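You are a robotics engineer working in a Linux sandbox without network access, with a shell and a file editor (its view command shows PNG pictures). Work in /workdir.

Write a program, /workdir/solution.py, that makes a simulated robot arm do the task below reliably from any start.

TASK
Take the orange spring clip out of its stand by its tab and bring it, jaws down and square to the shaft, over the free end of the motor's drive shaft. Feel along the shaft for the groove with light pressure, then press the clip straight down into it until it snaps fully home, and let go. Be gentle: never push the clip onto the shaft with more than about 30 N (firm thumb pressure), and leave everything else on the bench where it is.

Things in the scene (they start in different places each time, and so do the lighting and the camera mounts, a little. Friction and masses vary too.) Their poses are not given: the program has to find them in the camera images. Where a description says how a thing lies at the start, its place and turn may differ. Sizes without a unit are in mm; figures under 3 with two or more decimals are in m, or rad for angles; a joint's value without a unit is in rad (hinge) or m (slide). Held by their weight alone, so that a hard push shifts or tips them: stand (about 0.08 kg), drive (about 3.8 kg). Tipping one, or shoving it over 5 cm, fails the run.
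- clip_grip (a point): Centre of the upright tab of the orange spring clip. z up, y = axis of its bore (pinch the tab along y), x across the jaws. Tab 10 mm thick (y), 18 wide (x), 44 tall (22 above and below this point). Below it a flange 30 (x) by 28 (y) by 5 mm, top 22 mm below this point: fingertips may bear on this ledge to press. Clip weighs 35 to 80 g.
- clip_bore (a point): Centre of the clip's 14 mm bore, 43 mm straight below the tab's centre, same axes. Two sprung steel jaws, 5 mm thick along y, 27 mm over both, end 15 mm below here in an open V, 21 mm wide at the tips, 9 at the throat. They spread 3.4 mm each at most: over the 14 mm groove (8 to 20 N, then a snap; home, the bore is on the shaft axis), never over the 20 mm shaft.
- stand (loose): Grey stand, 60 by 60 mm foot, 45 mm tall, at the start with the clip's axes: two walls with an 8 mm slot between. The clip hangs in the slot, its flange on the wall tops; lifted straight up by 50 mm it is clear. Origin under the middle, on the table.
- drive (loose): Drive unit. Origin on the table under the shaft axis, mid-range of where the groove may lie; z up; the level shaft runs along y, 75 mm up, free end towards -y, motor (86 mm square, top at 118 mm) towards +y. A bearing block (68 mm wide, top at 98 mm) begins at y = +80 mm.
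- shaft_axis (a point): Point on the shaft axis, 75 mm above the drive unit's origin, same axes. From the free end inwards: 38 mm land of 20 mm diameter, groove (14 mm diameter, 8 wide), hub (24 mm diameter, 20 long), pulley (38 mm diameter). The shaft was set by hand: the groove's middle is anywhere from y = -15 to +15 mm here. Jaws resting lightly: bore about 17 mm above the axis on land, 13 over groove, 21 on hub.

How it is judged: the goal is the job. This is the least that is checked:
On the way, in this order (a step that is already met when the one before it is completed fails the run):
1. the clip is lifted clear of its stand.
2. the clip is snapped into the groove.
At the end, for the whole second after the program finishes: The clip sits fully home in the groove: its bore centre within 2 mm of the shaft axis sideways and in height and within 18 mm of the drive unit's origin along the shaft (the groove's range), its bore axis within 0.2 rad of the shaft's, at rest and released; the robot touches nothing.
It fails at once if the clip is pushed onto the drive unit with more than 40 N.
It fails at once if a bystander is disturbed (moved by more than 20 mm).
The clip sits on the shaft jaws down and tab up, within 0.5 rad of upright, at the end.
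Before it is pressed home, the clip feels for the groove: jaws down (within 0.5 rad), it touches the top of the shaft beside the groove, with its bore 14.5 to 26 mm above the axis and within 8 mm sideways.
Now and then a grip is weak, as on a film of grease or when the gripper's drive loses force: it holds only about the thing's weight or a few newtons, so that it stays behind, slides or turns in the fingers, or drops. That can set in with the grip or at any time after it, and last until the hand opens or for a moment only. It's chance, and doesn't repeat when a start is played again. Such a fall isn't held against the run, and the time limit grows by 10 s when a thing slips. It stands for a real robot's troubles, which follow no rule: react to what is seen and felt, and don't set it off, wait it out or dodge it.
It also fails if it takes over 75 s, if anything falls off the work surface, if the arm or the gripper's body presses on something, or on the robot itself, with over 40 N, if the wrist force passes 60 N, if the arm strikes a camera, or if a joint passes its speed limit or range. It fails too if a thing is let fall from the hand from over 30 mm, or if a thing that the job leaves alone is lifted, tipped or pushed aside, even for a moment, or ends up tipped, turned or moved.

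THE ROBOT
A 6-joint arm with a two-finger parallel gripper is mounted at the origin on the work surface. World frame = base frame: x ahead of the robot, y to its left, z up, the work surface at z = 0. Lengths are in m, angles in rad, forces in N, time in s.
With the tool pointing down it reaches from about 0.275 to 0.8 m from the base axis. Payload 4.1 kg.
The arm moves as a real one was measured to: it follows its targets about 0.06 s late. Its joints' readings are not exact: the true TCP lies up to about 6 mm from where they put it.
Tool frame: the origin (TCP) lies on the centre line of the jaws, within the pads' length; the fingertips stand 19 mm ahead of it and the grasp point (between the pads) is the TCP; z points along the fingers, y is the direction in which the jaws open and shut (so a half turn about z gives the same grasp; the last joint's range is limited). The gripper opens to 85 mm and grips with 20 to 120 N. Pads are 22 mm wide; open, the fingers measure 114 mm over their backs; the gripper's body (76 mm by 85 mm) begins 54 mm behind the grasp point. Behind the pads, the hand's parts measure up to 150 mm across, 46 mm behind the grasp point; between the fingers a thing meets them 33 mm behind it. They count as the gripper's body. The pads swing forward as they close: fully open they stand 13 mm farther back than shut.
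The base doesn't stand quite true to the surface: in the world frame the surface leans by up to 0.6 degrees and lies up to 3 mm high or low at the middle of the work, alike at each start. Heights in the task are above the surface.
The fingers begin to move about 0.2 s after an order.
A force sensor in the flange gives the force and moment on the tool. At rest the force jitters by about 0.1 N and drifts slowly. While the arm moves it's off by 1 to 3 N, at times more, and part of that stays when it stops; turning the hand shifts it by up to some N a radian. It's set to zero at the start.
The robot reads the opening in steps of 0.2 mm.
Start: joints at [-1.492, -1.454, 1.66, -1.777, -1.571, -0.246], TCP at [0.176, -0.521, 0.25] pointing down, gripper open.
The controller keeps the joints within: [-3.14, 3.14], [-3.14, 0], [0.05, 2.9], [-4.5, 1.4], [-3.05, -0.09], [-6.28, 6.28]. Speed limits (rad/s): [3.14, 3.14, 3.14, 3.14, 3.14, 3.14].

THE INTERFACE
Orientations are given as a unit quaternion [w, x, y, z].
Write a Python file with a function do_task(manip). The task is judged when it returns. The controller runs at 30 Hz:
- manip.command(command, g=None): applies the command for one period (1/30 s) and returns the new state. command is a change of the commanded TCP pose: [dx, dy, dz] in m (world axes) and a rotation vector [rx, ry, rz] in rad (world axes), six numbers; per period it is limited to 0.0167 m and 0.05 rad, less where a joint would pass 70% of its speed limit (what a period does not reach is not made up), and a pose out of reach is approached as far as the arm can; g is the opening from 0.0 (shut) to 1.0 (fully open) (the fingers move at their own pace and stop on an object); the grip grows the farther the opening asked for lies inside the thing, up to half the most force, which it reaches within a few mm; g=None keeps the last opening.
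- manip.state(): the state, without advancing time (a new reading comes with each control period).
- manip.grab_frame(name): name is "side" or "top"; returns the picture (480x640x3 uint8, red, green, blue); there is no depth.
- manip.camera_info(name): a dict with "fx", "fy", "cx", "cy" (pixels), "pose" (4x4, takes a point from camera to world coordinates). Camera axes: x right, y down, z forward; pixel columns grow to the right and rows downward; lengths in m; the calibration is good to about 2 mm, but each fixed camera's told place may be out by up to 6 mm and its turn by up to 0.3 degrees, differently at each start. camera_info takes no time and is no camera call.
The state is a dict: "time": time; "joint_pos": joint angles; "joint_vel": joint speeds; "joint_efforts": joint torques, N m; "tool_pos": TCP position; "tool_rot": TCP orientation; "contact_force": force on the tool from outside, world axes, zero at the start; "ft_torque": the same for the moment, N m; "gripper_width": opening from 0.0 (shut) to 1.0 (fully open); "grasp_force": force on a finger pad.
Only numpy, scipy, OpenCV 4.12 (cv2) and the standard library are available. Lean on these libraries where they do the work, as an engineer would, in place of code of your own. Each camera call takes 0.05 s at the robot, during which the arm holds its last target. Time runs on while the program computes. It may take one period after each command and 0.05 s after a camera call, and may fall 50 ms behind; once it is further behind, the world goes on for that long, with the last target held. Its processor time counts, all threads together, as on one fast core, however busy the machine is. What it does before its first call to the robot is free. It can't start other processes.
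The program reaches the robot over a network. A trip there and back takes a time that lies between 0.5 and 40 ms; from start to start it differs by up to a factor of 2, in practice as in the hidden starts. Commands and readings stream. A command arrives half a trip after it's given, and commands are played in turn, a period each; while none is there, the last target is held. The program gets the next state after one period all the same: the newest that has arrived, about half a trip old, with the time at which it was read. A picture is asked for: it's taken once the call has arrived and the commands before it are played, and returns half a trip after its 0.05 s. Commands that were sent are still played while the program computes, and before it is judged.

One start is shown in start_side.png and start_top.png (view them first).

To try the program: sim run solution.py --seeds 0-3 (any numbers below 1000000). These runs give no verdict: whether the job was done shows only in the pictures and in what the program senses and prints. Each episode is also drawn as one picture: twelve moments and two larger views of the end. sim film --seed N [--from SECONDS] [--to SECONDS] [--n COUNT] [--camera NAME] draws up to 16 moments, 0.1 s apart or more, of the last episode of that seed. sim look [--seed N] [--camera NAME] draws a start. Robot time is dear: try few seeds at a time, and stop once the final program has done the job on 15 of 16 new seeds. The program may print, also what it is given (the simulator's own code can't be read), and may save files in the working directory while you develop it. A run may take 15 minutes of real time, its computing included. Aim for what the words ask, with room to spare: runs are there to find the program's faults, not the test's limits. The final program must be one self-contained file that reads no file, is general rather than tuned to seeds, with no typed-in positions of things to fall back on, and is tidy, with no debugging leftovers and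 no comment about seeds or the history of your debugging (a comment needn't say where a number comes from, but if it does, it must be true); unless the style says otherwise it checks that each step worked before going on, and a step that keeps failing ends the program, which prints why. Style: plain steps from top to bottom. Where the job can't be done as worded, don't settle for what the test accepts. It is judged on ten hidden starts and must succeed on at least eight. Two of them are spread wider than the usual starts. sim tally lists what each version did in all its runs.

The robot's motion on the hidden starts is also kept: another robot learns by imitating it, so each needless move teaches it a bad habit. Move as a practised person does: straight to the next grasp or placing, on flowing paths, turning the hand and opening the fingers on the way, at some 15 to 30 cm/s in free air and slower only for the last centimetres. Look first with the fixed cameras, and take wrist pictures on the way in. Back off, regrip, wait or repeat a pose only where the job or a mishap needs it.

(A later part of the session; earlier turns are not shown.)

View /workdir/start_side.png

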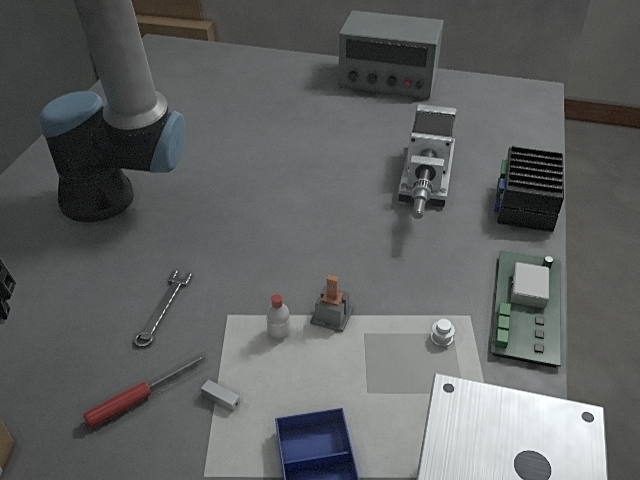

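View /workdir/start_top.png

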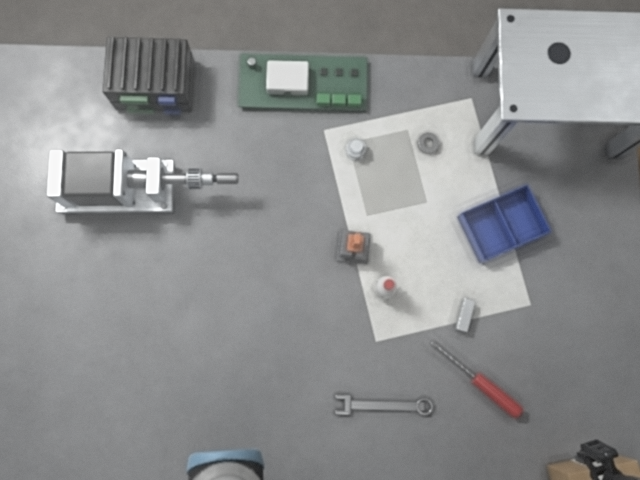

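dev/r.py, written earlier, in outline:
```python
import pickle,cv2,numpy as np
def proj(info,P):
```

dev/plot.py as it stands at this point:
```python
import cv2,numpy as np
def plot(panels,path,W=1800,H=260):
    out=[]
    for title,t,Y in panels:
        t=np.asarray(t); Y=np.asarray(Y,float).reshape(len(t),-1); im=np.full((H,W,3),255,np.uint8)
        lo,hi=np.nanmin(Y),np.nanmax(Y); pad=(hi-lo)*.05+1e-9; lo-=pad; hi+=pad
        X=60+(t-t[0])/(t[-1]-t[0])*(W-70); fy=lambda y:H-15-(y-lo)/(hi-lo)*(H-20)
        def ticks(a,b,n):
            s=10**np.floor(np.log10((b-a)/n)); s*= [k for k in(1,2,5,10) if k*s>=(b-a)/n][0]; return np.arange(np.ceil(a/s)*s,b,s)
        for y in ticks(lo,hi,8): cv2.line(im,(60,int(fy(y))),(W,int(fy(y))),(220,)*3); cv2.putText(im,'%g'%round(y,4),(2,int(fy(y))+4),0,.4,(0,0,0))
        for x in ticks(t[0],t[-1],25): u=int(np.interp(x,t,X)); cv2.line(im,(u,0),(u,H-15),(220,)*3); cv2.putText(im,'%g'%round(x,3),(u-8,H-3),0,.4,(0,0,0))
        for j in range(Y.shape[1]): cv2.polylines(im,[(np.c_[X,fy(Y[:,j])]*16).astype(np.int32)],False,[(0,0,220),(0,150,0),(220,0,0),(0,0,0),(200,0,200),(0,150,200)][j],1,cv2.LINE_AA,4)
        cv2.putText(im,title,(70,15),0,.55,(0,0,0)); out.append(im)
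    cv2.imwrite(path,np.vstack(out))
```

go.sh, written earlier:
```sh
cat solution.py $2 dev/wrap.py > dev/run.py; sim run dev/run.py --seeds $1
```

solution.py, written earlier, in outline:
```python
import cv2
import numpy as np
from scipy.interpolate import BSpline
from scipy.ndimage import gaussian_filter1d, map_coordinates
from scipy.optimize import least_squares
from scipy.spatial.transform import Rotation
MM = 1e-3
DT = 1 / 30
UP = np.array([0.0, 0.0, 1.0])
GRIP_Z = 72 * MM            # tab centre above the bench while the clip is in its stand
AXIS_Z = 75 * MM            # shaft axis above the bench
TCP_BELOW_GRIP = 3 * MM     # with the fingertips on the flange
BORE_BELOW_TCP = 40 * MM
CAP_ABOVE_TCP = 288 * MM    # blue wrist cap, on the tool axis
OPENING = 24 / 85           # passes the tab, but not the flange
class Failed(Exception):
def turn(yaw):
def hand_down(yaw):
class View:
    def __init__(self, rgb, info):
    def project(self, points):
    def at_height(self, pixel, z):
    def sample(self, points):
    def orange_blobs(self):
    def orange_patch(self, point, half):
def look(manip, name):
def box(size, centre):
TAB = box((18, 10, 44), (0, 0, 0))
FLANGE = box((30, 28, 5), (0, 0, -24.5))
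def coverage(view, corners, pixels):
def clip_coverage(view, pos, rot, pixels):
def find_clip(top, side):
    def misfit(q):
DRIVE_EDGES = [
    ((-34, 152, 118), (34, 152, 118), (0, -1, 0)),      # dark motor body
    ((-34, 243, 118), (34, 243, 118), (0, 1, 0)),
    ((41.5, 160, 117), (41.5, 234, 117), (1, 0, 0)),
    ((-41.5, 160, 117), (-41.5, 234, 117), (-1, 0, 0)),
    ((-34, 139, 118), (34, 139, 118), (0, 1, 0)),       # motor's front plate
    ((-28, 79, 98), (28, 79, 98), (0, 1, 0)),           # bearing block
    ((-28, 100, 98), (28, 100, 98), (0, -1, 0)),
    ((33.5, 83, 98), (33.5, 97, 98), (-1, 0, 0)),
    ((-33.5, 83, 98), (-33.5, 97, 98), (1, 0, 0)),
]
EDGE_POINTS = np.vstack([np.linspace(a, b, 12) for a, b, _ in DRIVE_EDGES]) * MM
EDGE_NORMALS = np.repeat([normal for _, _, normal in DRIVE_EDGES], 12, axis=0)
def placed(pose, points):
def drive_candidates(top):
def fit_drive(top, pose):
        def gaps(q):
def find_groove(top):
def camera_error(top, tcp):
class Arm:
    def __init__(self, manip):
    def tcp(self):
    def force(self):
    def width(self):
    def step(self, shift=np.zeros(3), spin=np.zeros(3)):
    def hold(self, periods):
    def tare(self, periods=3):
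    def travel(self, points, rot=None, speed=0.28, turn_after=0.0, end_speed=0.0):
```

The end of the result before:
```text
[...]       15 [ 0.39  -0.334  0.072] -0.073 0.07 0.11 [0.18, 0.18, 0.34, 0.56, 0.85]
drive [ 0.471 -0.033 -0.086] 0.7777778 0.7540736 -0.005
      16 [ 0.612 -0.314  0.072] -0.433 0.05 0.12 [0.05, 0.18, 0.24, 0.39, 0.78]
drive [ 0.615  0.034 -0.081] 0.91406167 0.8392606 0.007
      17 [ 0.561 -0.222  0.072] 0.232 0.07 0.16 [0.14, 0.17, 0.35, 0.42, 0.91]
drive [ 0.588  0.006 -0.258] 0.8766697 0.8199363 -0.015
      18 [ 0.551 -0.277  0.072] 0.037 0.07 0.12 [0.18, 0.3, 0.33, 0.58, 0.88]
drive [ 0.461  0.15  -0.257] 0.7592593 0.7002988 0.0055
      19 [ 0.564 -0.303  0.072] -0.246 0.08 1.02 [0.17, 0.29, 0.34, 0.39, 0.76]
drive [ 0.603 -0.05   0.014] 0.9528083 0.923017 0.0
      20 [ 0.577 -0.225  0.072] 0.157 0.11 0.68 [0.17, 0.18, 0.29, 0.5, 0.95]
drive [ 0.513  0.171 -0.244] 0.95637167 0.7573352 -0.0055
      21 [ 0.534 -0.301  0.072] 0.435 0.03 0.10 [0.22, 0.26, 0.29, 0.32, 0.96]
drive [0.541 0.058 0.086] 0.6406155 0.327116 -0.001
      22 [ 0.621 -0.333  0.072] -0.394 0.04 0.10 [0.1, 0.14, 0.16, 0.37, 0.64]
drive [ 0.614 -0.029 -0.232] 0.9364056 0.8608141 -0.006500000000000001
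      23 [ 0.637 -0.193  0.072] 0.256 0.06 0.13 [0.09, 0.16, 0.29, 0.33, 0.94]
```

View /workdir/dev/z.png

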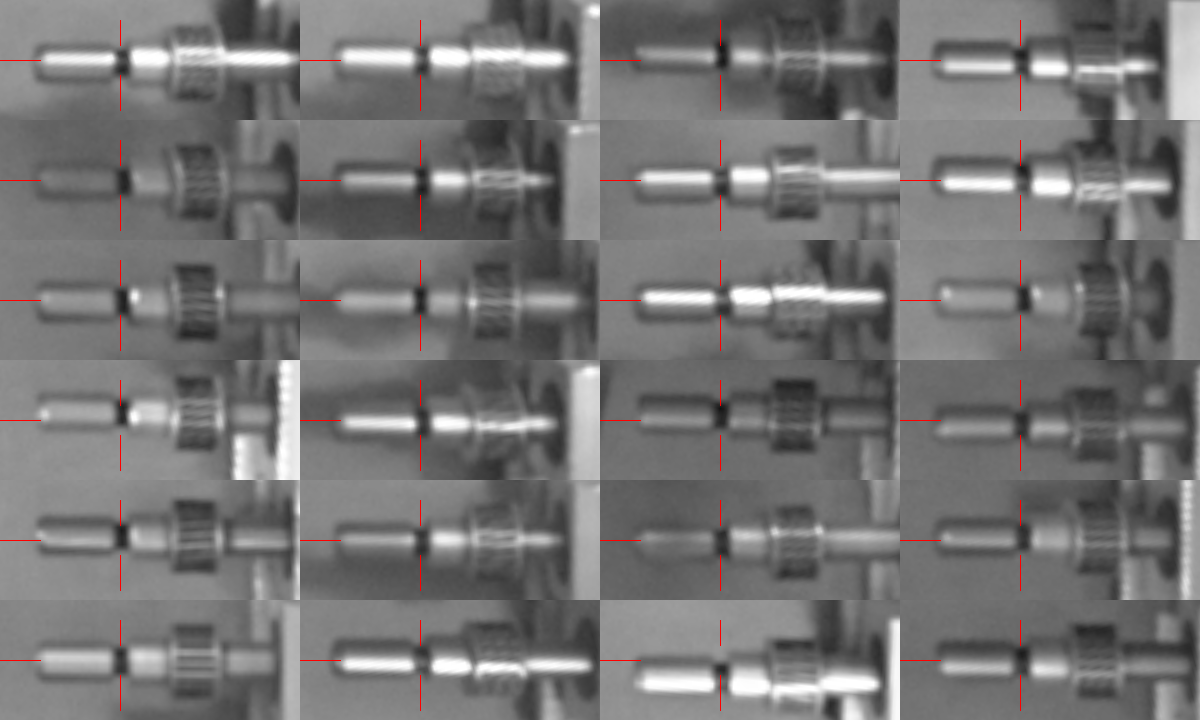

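```bash
cd /workdir; python3 - <<'E'
import sys; sys.path.insert(0,'dev')
from r import D
from solution import *
t=[]
for k in (22,21,14,12):
    d=D[k]; top=View(d['top'][0],d['top_info']); g,yaw=find_groove(top)
    X,Y=np.meshgrid(np.arange(-70,290,.4),np.arange(-70,70,.4))
    t.append(top.sample(np.dstack([Y,X,X*0+43])*MM@turn(yaw).T+g).astype(np.uint8))
cv2.imwrite('dev/z.png',np.vstack([np.hstack(t[:2]),np.hstack(t[2:])]))
E
sh dev/go.sh 0-1
```

View /workdir/dev/z.png

```text
drive [0.54086063 0.05751106 0.08645898] 0.6406155 0.327116 -0.001
drive [ 0.51264972  0.17083264 -0.24448718] 0.95637167 0.7573352 -0.0055
drive [ 0.50941003 -0.03251986  0.23054061] 0.86762744 0.61788845 -0.006500000000000001
drive [ 0.48812592  0.01767403 -0.179366  ] 0.7685185 0.62108326 0.004
seed 0: ran (20.12 s, 0.36 s of it while the program computed)
  peaks (forces smoothed over 0.04 s; joint_speed as a share of its limit): {'wrist_N': 9.56, 'joint_speed': 0.34}
  printed:
    drive [ 0.5351  0.0476 -0.297 ] 0.98664206 0.9740176 -0.011
    clip [ 0.493  -0.1409  0.072 ] 0.09766615681607674 groove [0.5319 0.037  0.075 ] -0.2970027971054368 error [ 0.0008 -0.0008  0.    ]
    ledge [ 0.4922 -0.1401  0.0688]
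    land [ -1.1972 -13.9629  18.6924]
    edge [-1.5175 -2.4358 17.6367]
    end [-1.4    -2.1808  1.3797] [-2.3727 -0.5979  8.4612]
    log 9354_0
seed 1: ran (20.67 s, 0.38 s of it while the program computed)
  peaks (forces smoothed over 0.04 s; joint_speed as a share of its limit): {'wrist_N': 9.02, 'joint_speed': 0.2}
  printed:
    drive [0.5808 0.1899 0.2784] 0.9396998 0.83382845 0.0045000000000000005
    clip [ 0.623  -0.2199  0.072 ] 0.06529289680717354 groove [0.5795 0.1943 0.075 ] 0.2784249558827379 error [-0.008   0.0045  0.    ]
    ledge [ 0.6311 -0.2245  0.0676]
    land [ -1.9716 -14.001   22.0006]
    edge [-3.5056 -1.711  19.642 ]
    end [-3.5526 -1.0923  3.0826] [-2.0508  0.2305  8.4726]
    log 8082_0
seed 0 drawn, picture: /workdir/pics/film_30_0.png
seed 1 drawn, picture: /workdir/pics/film_30_1.png
2 run
```

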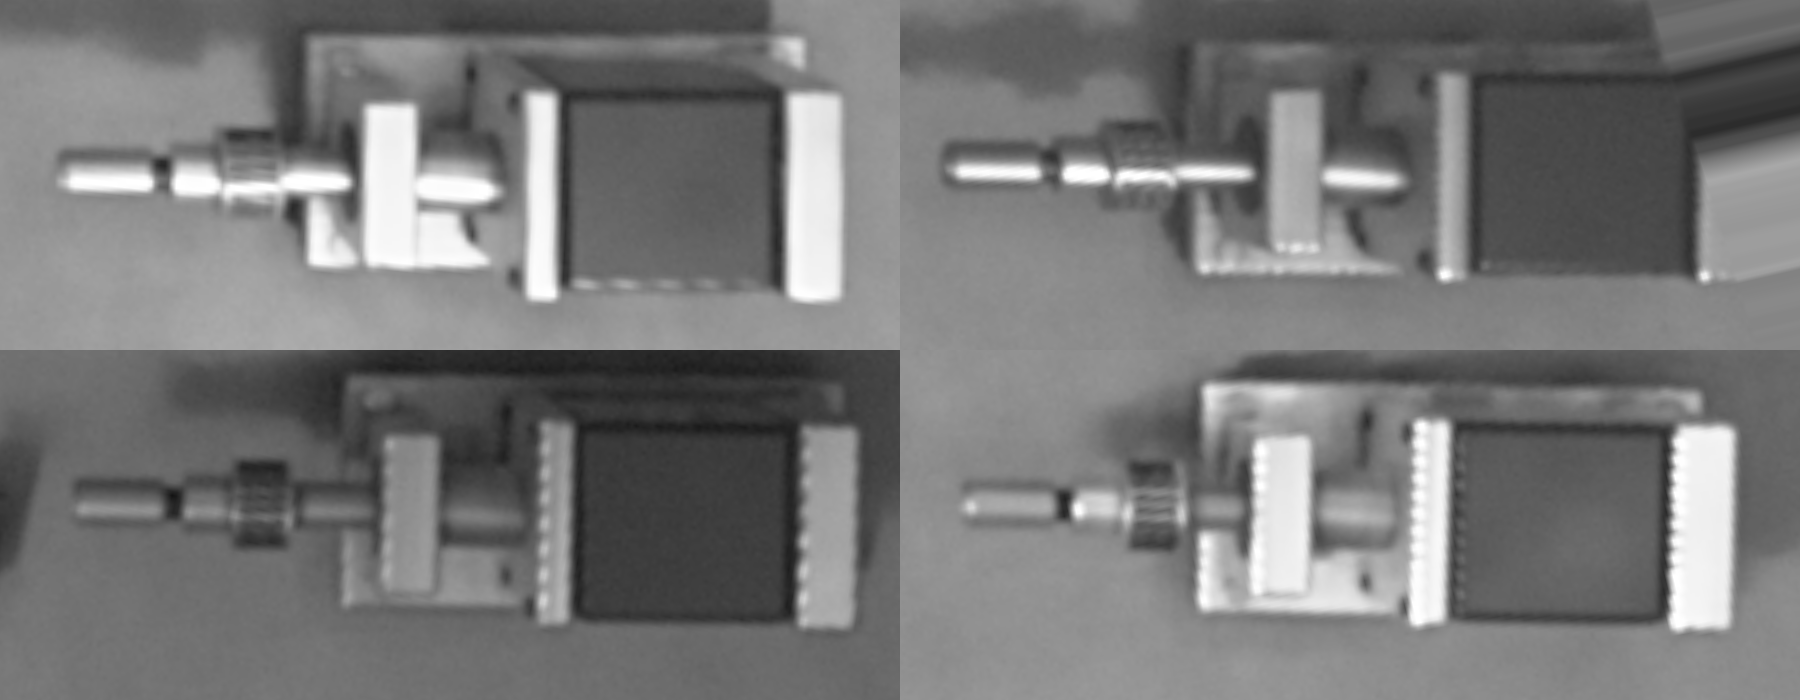

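```bash
cd /workdir; cat > dev/pl.py <<'E'
import sys,pickle; sys.path.insert(0,'dev')
from plot import plot
import numpy as np
from scipy.spatial.transform import Rotation
P=[]
for a in sys.argv[1:]:
    n,t0,t1=(a.split(':')+[0,99])[:3]
    L,pics=pickle.load(open(f'dev/log/{n}.pkl','rb'))
    cmd=np.cumsum([l[0][:3] for l in L],0)+pics[0][3]['tool_pos']
    i=[k for k,l in enumerate(L) if float(t0)<=l[2]['time']<=float(t1)]; S=[L[k][2] for k in i]
    t=[s['time'] for s in S]; R=Rotation.from_quat(np.roll(S[-1]['tool_rot'],-1)).as_matrix()*[1,-1,-1]
    p=np.array([s['tool_pos'] for s in S]); F=np.array([s['contact_force'] for s in S])
    P+=[(n+' pos',t,np.c_[(p-p[-1])@R,(cmd[i]-p[-1])[:,2]]*1e3),('F',t,np.c_[(F-F[0])@R]),('w,grip/10',t,[[min(s['gripper_width']*85,30),s['grasp_force']/10] for s in S])]
plot(P,'dev/z.png',H=min(300,1800//len(P)))
E
python3 dev/pl.py 9354_0:10:18 8082_0:10:18.5; cp dev/z.png dev/z2.png;  python3 dev/pl.py 9354_0:4.8:7.6 8082_0:4.8:7.6
```

View /workdir/dev/z2.png

View /workdir/dev/z.png

View /workdir/pics/film_30_1.png

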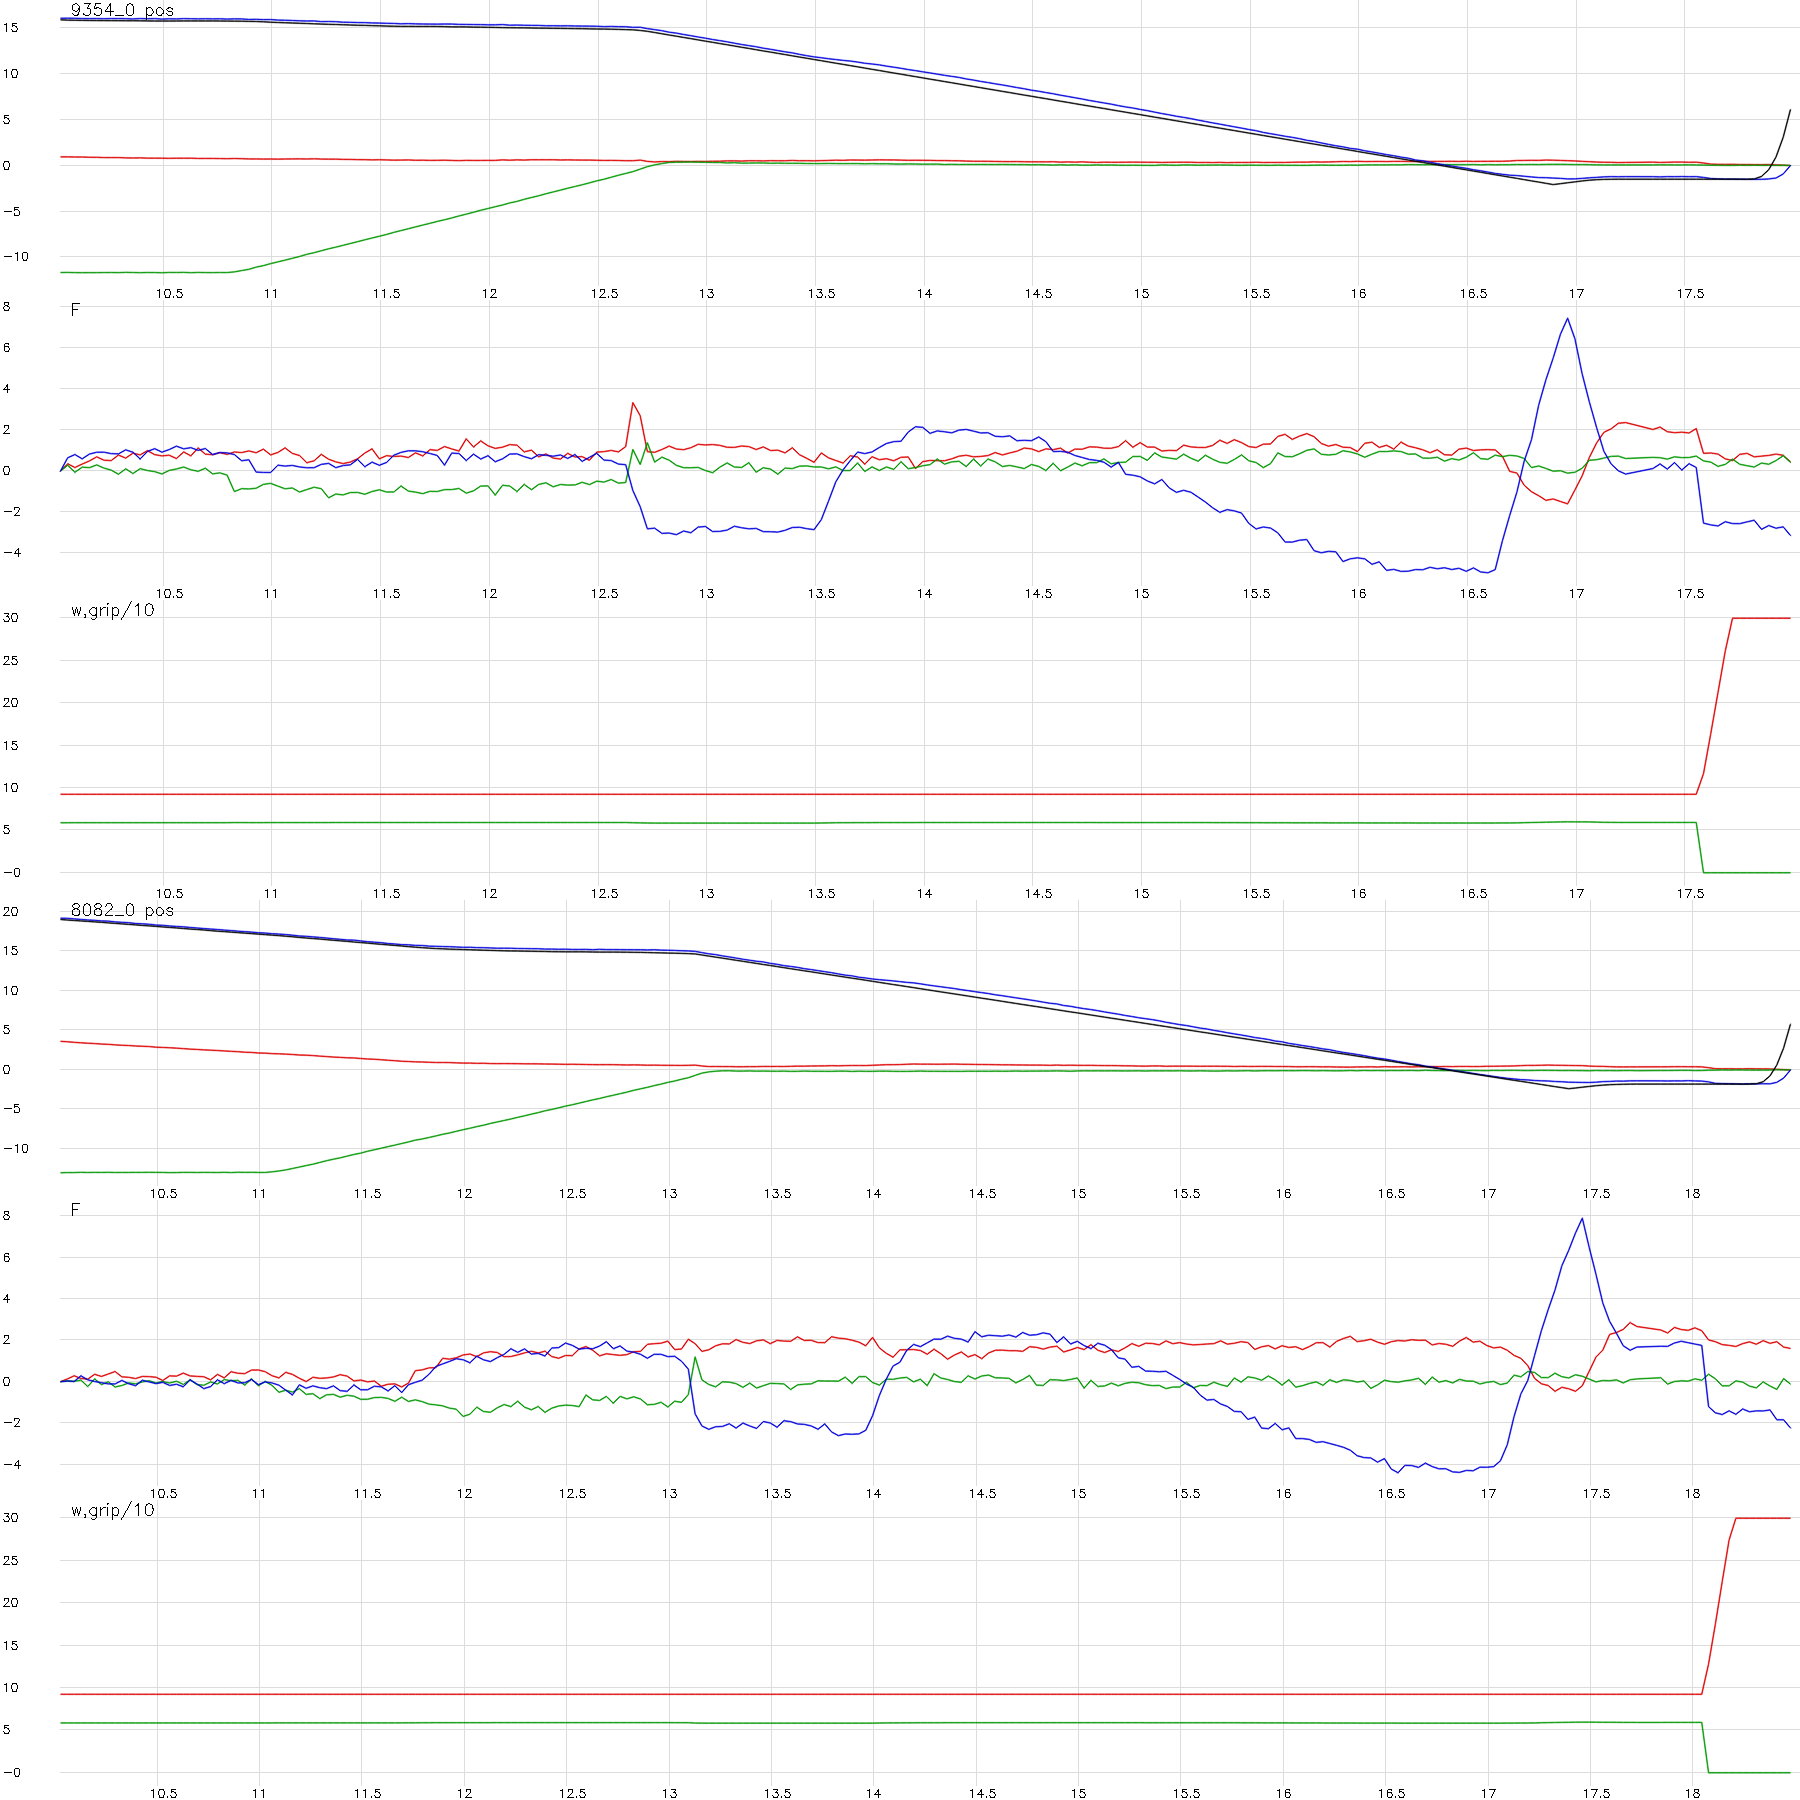

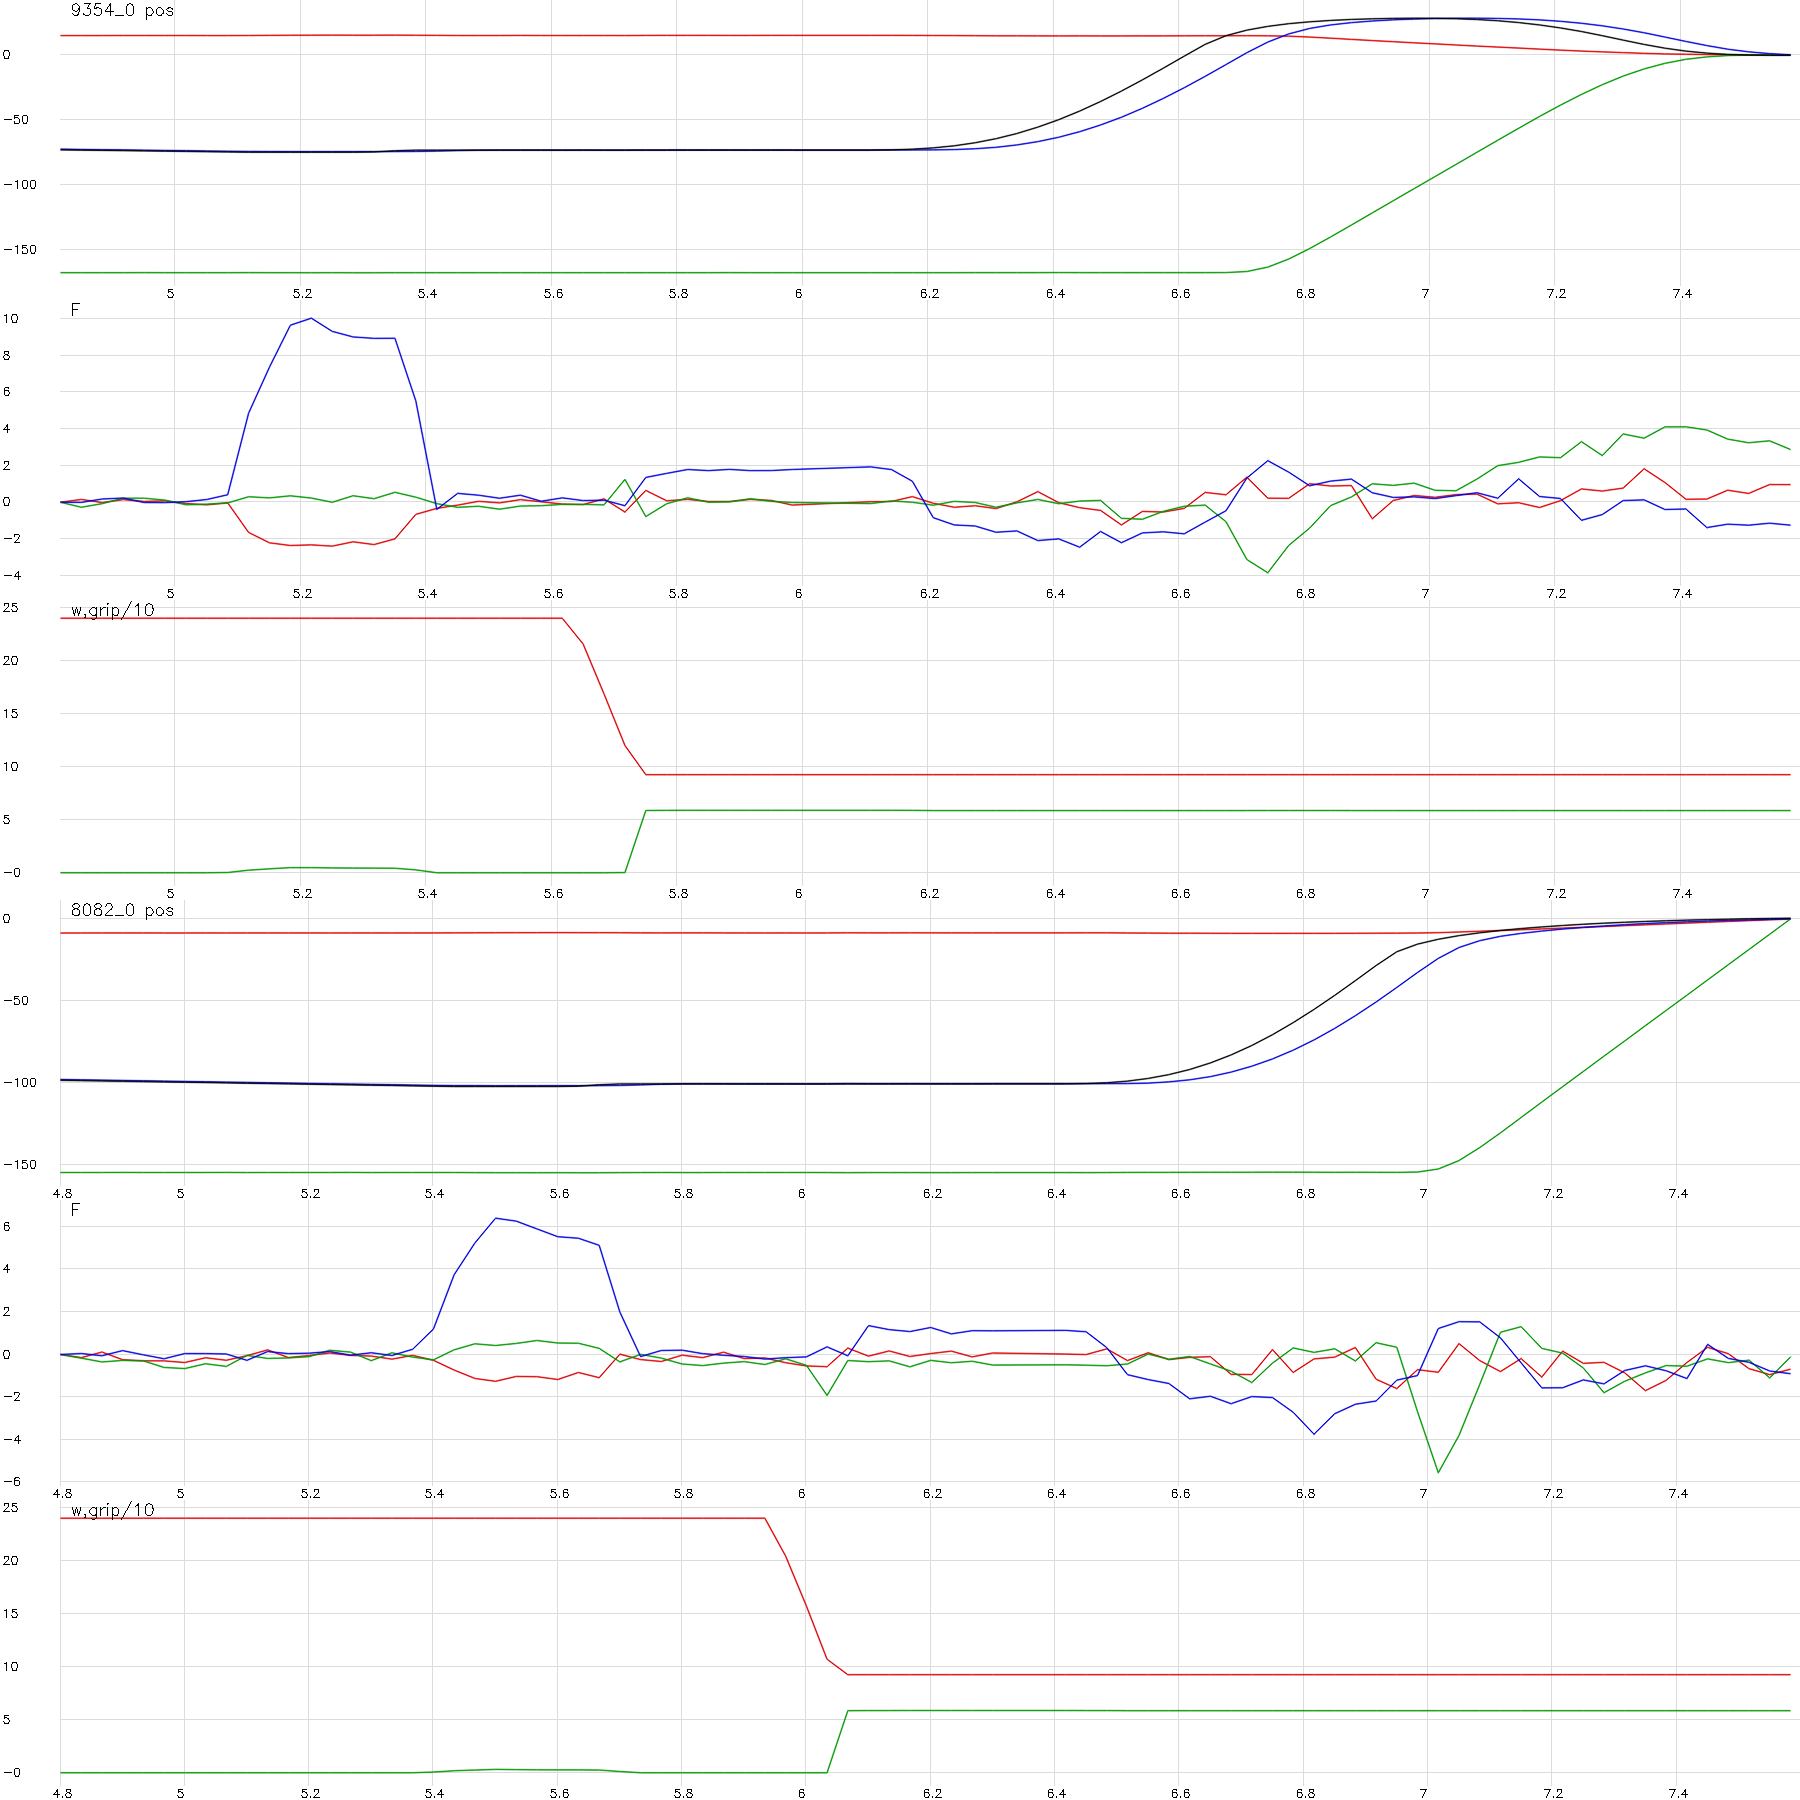

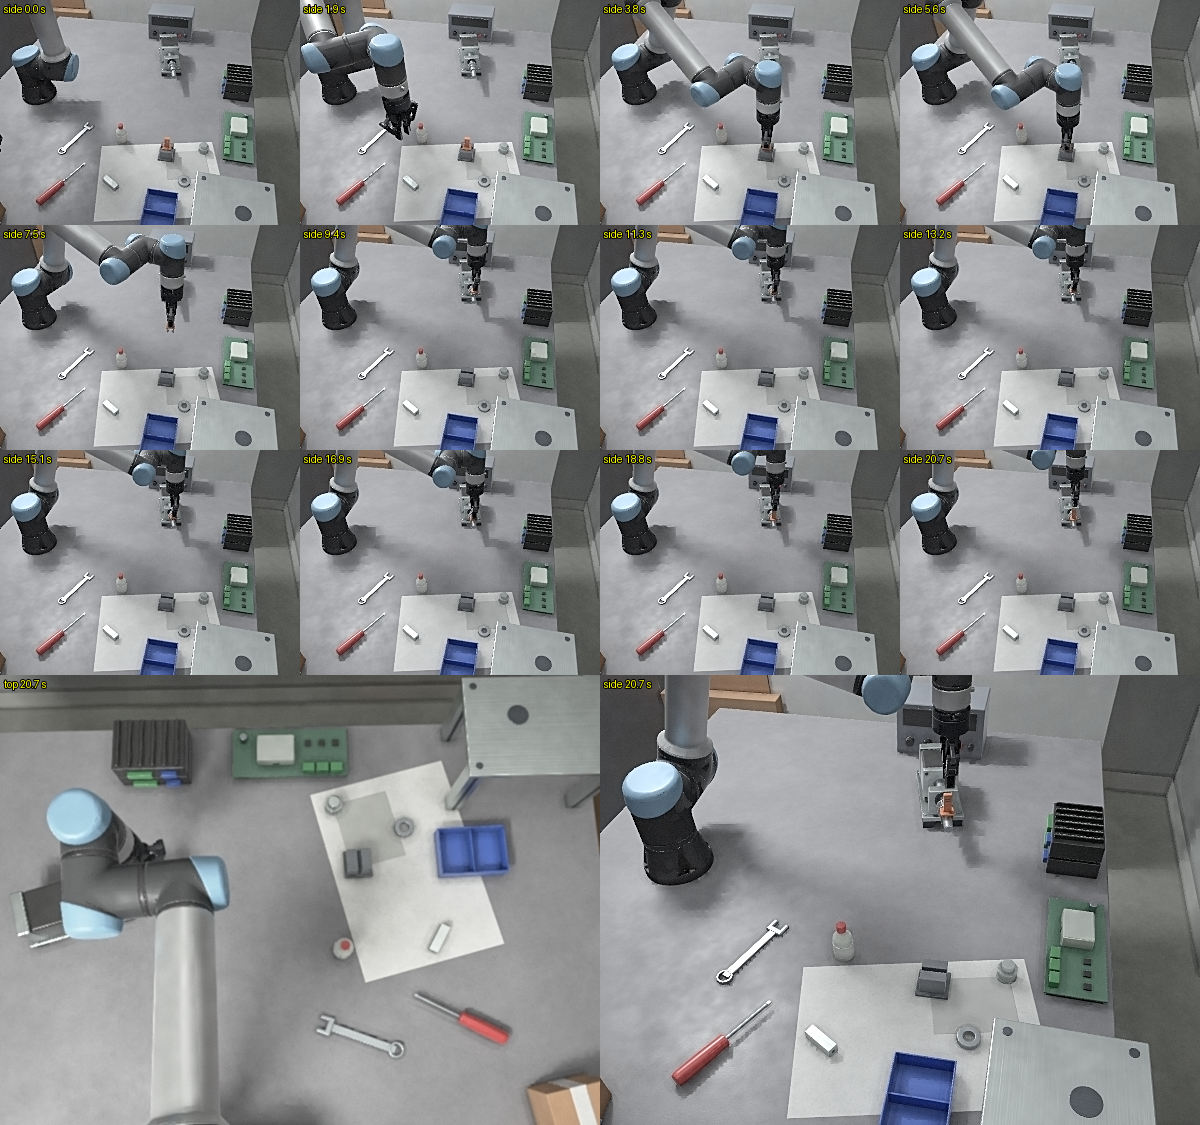

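```bash
cd /workdir; cat > dev/zs.py <<'E'
import sys,pickle; sys.path.insert(0,'.')
from solution import *
rows=[]
for n in sys.argv[1:]:
    L,pics=pickle.load(open(f'dev/log/{n}.pkl','rb')); t=[]
    for name,f,info,s in pics[2:]:
        if name!='side': continue
        v=View(f,info); x,y=v.project(s['tool_pos']-[0,0,.03]).astype(int)
        im=cv2.resize(cv2.getRectSubPix(f,(76,76),(float(x),float(y)))[...,::-1],(380,380),interpolation=cv2.INTER_CUBIC)
        cv2.putText(im,'%s %.1f'%(n,s['time']),(5,15),0,.5,(0,255,255)); t.append(im)
    rows.append(t)
m=max(map(len,rows))
cv2.imwrite('dev/z.png',np.vstack([np.hstack(t+[t[0]*0]*(m-len(t))) for t in rows]))
E
python3 dev/zs.py 9354_0 8082_0
```

View /workdir/dev/z.png

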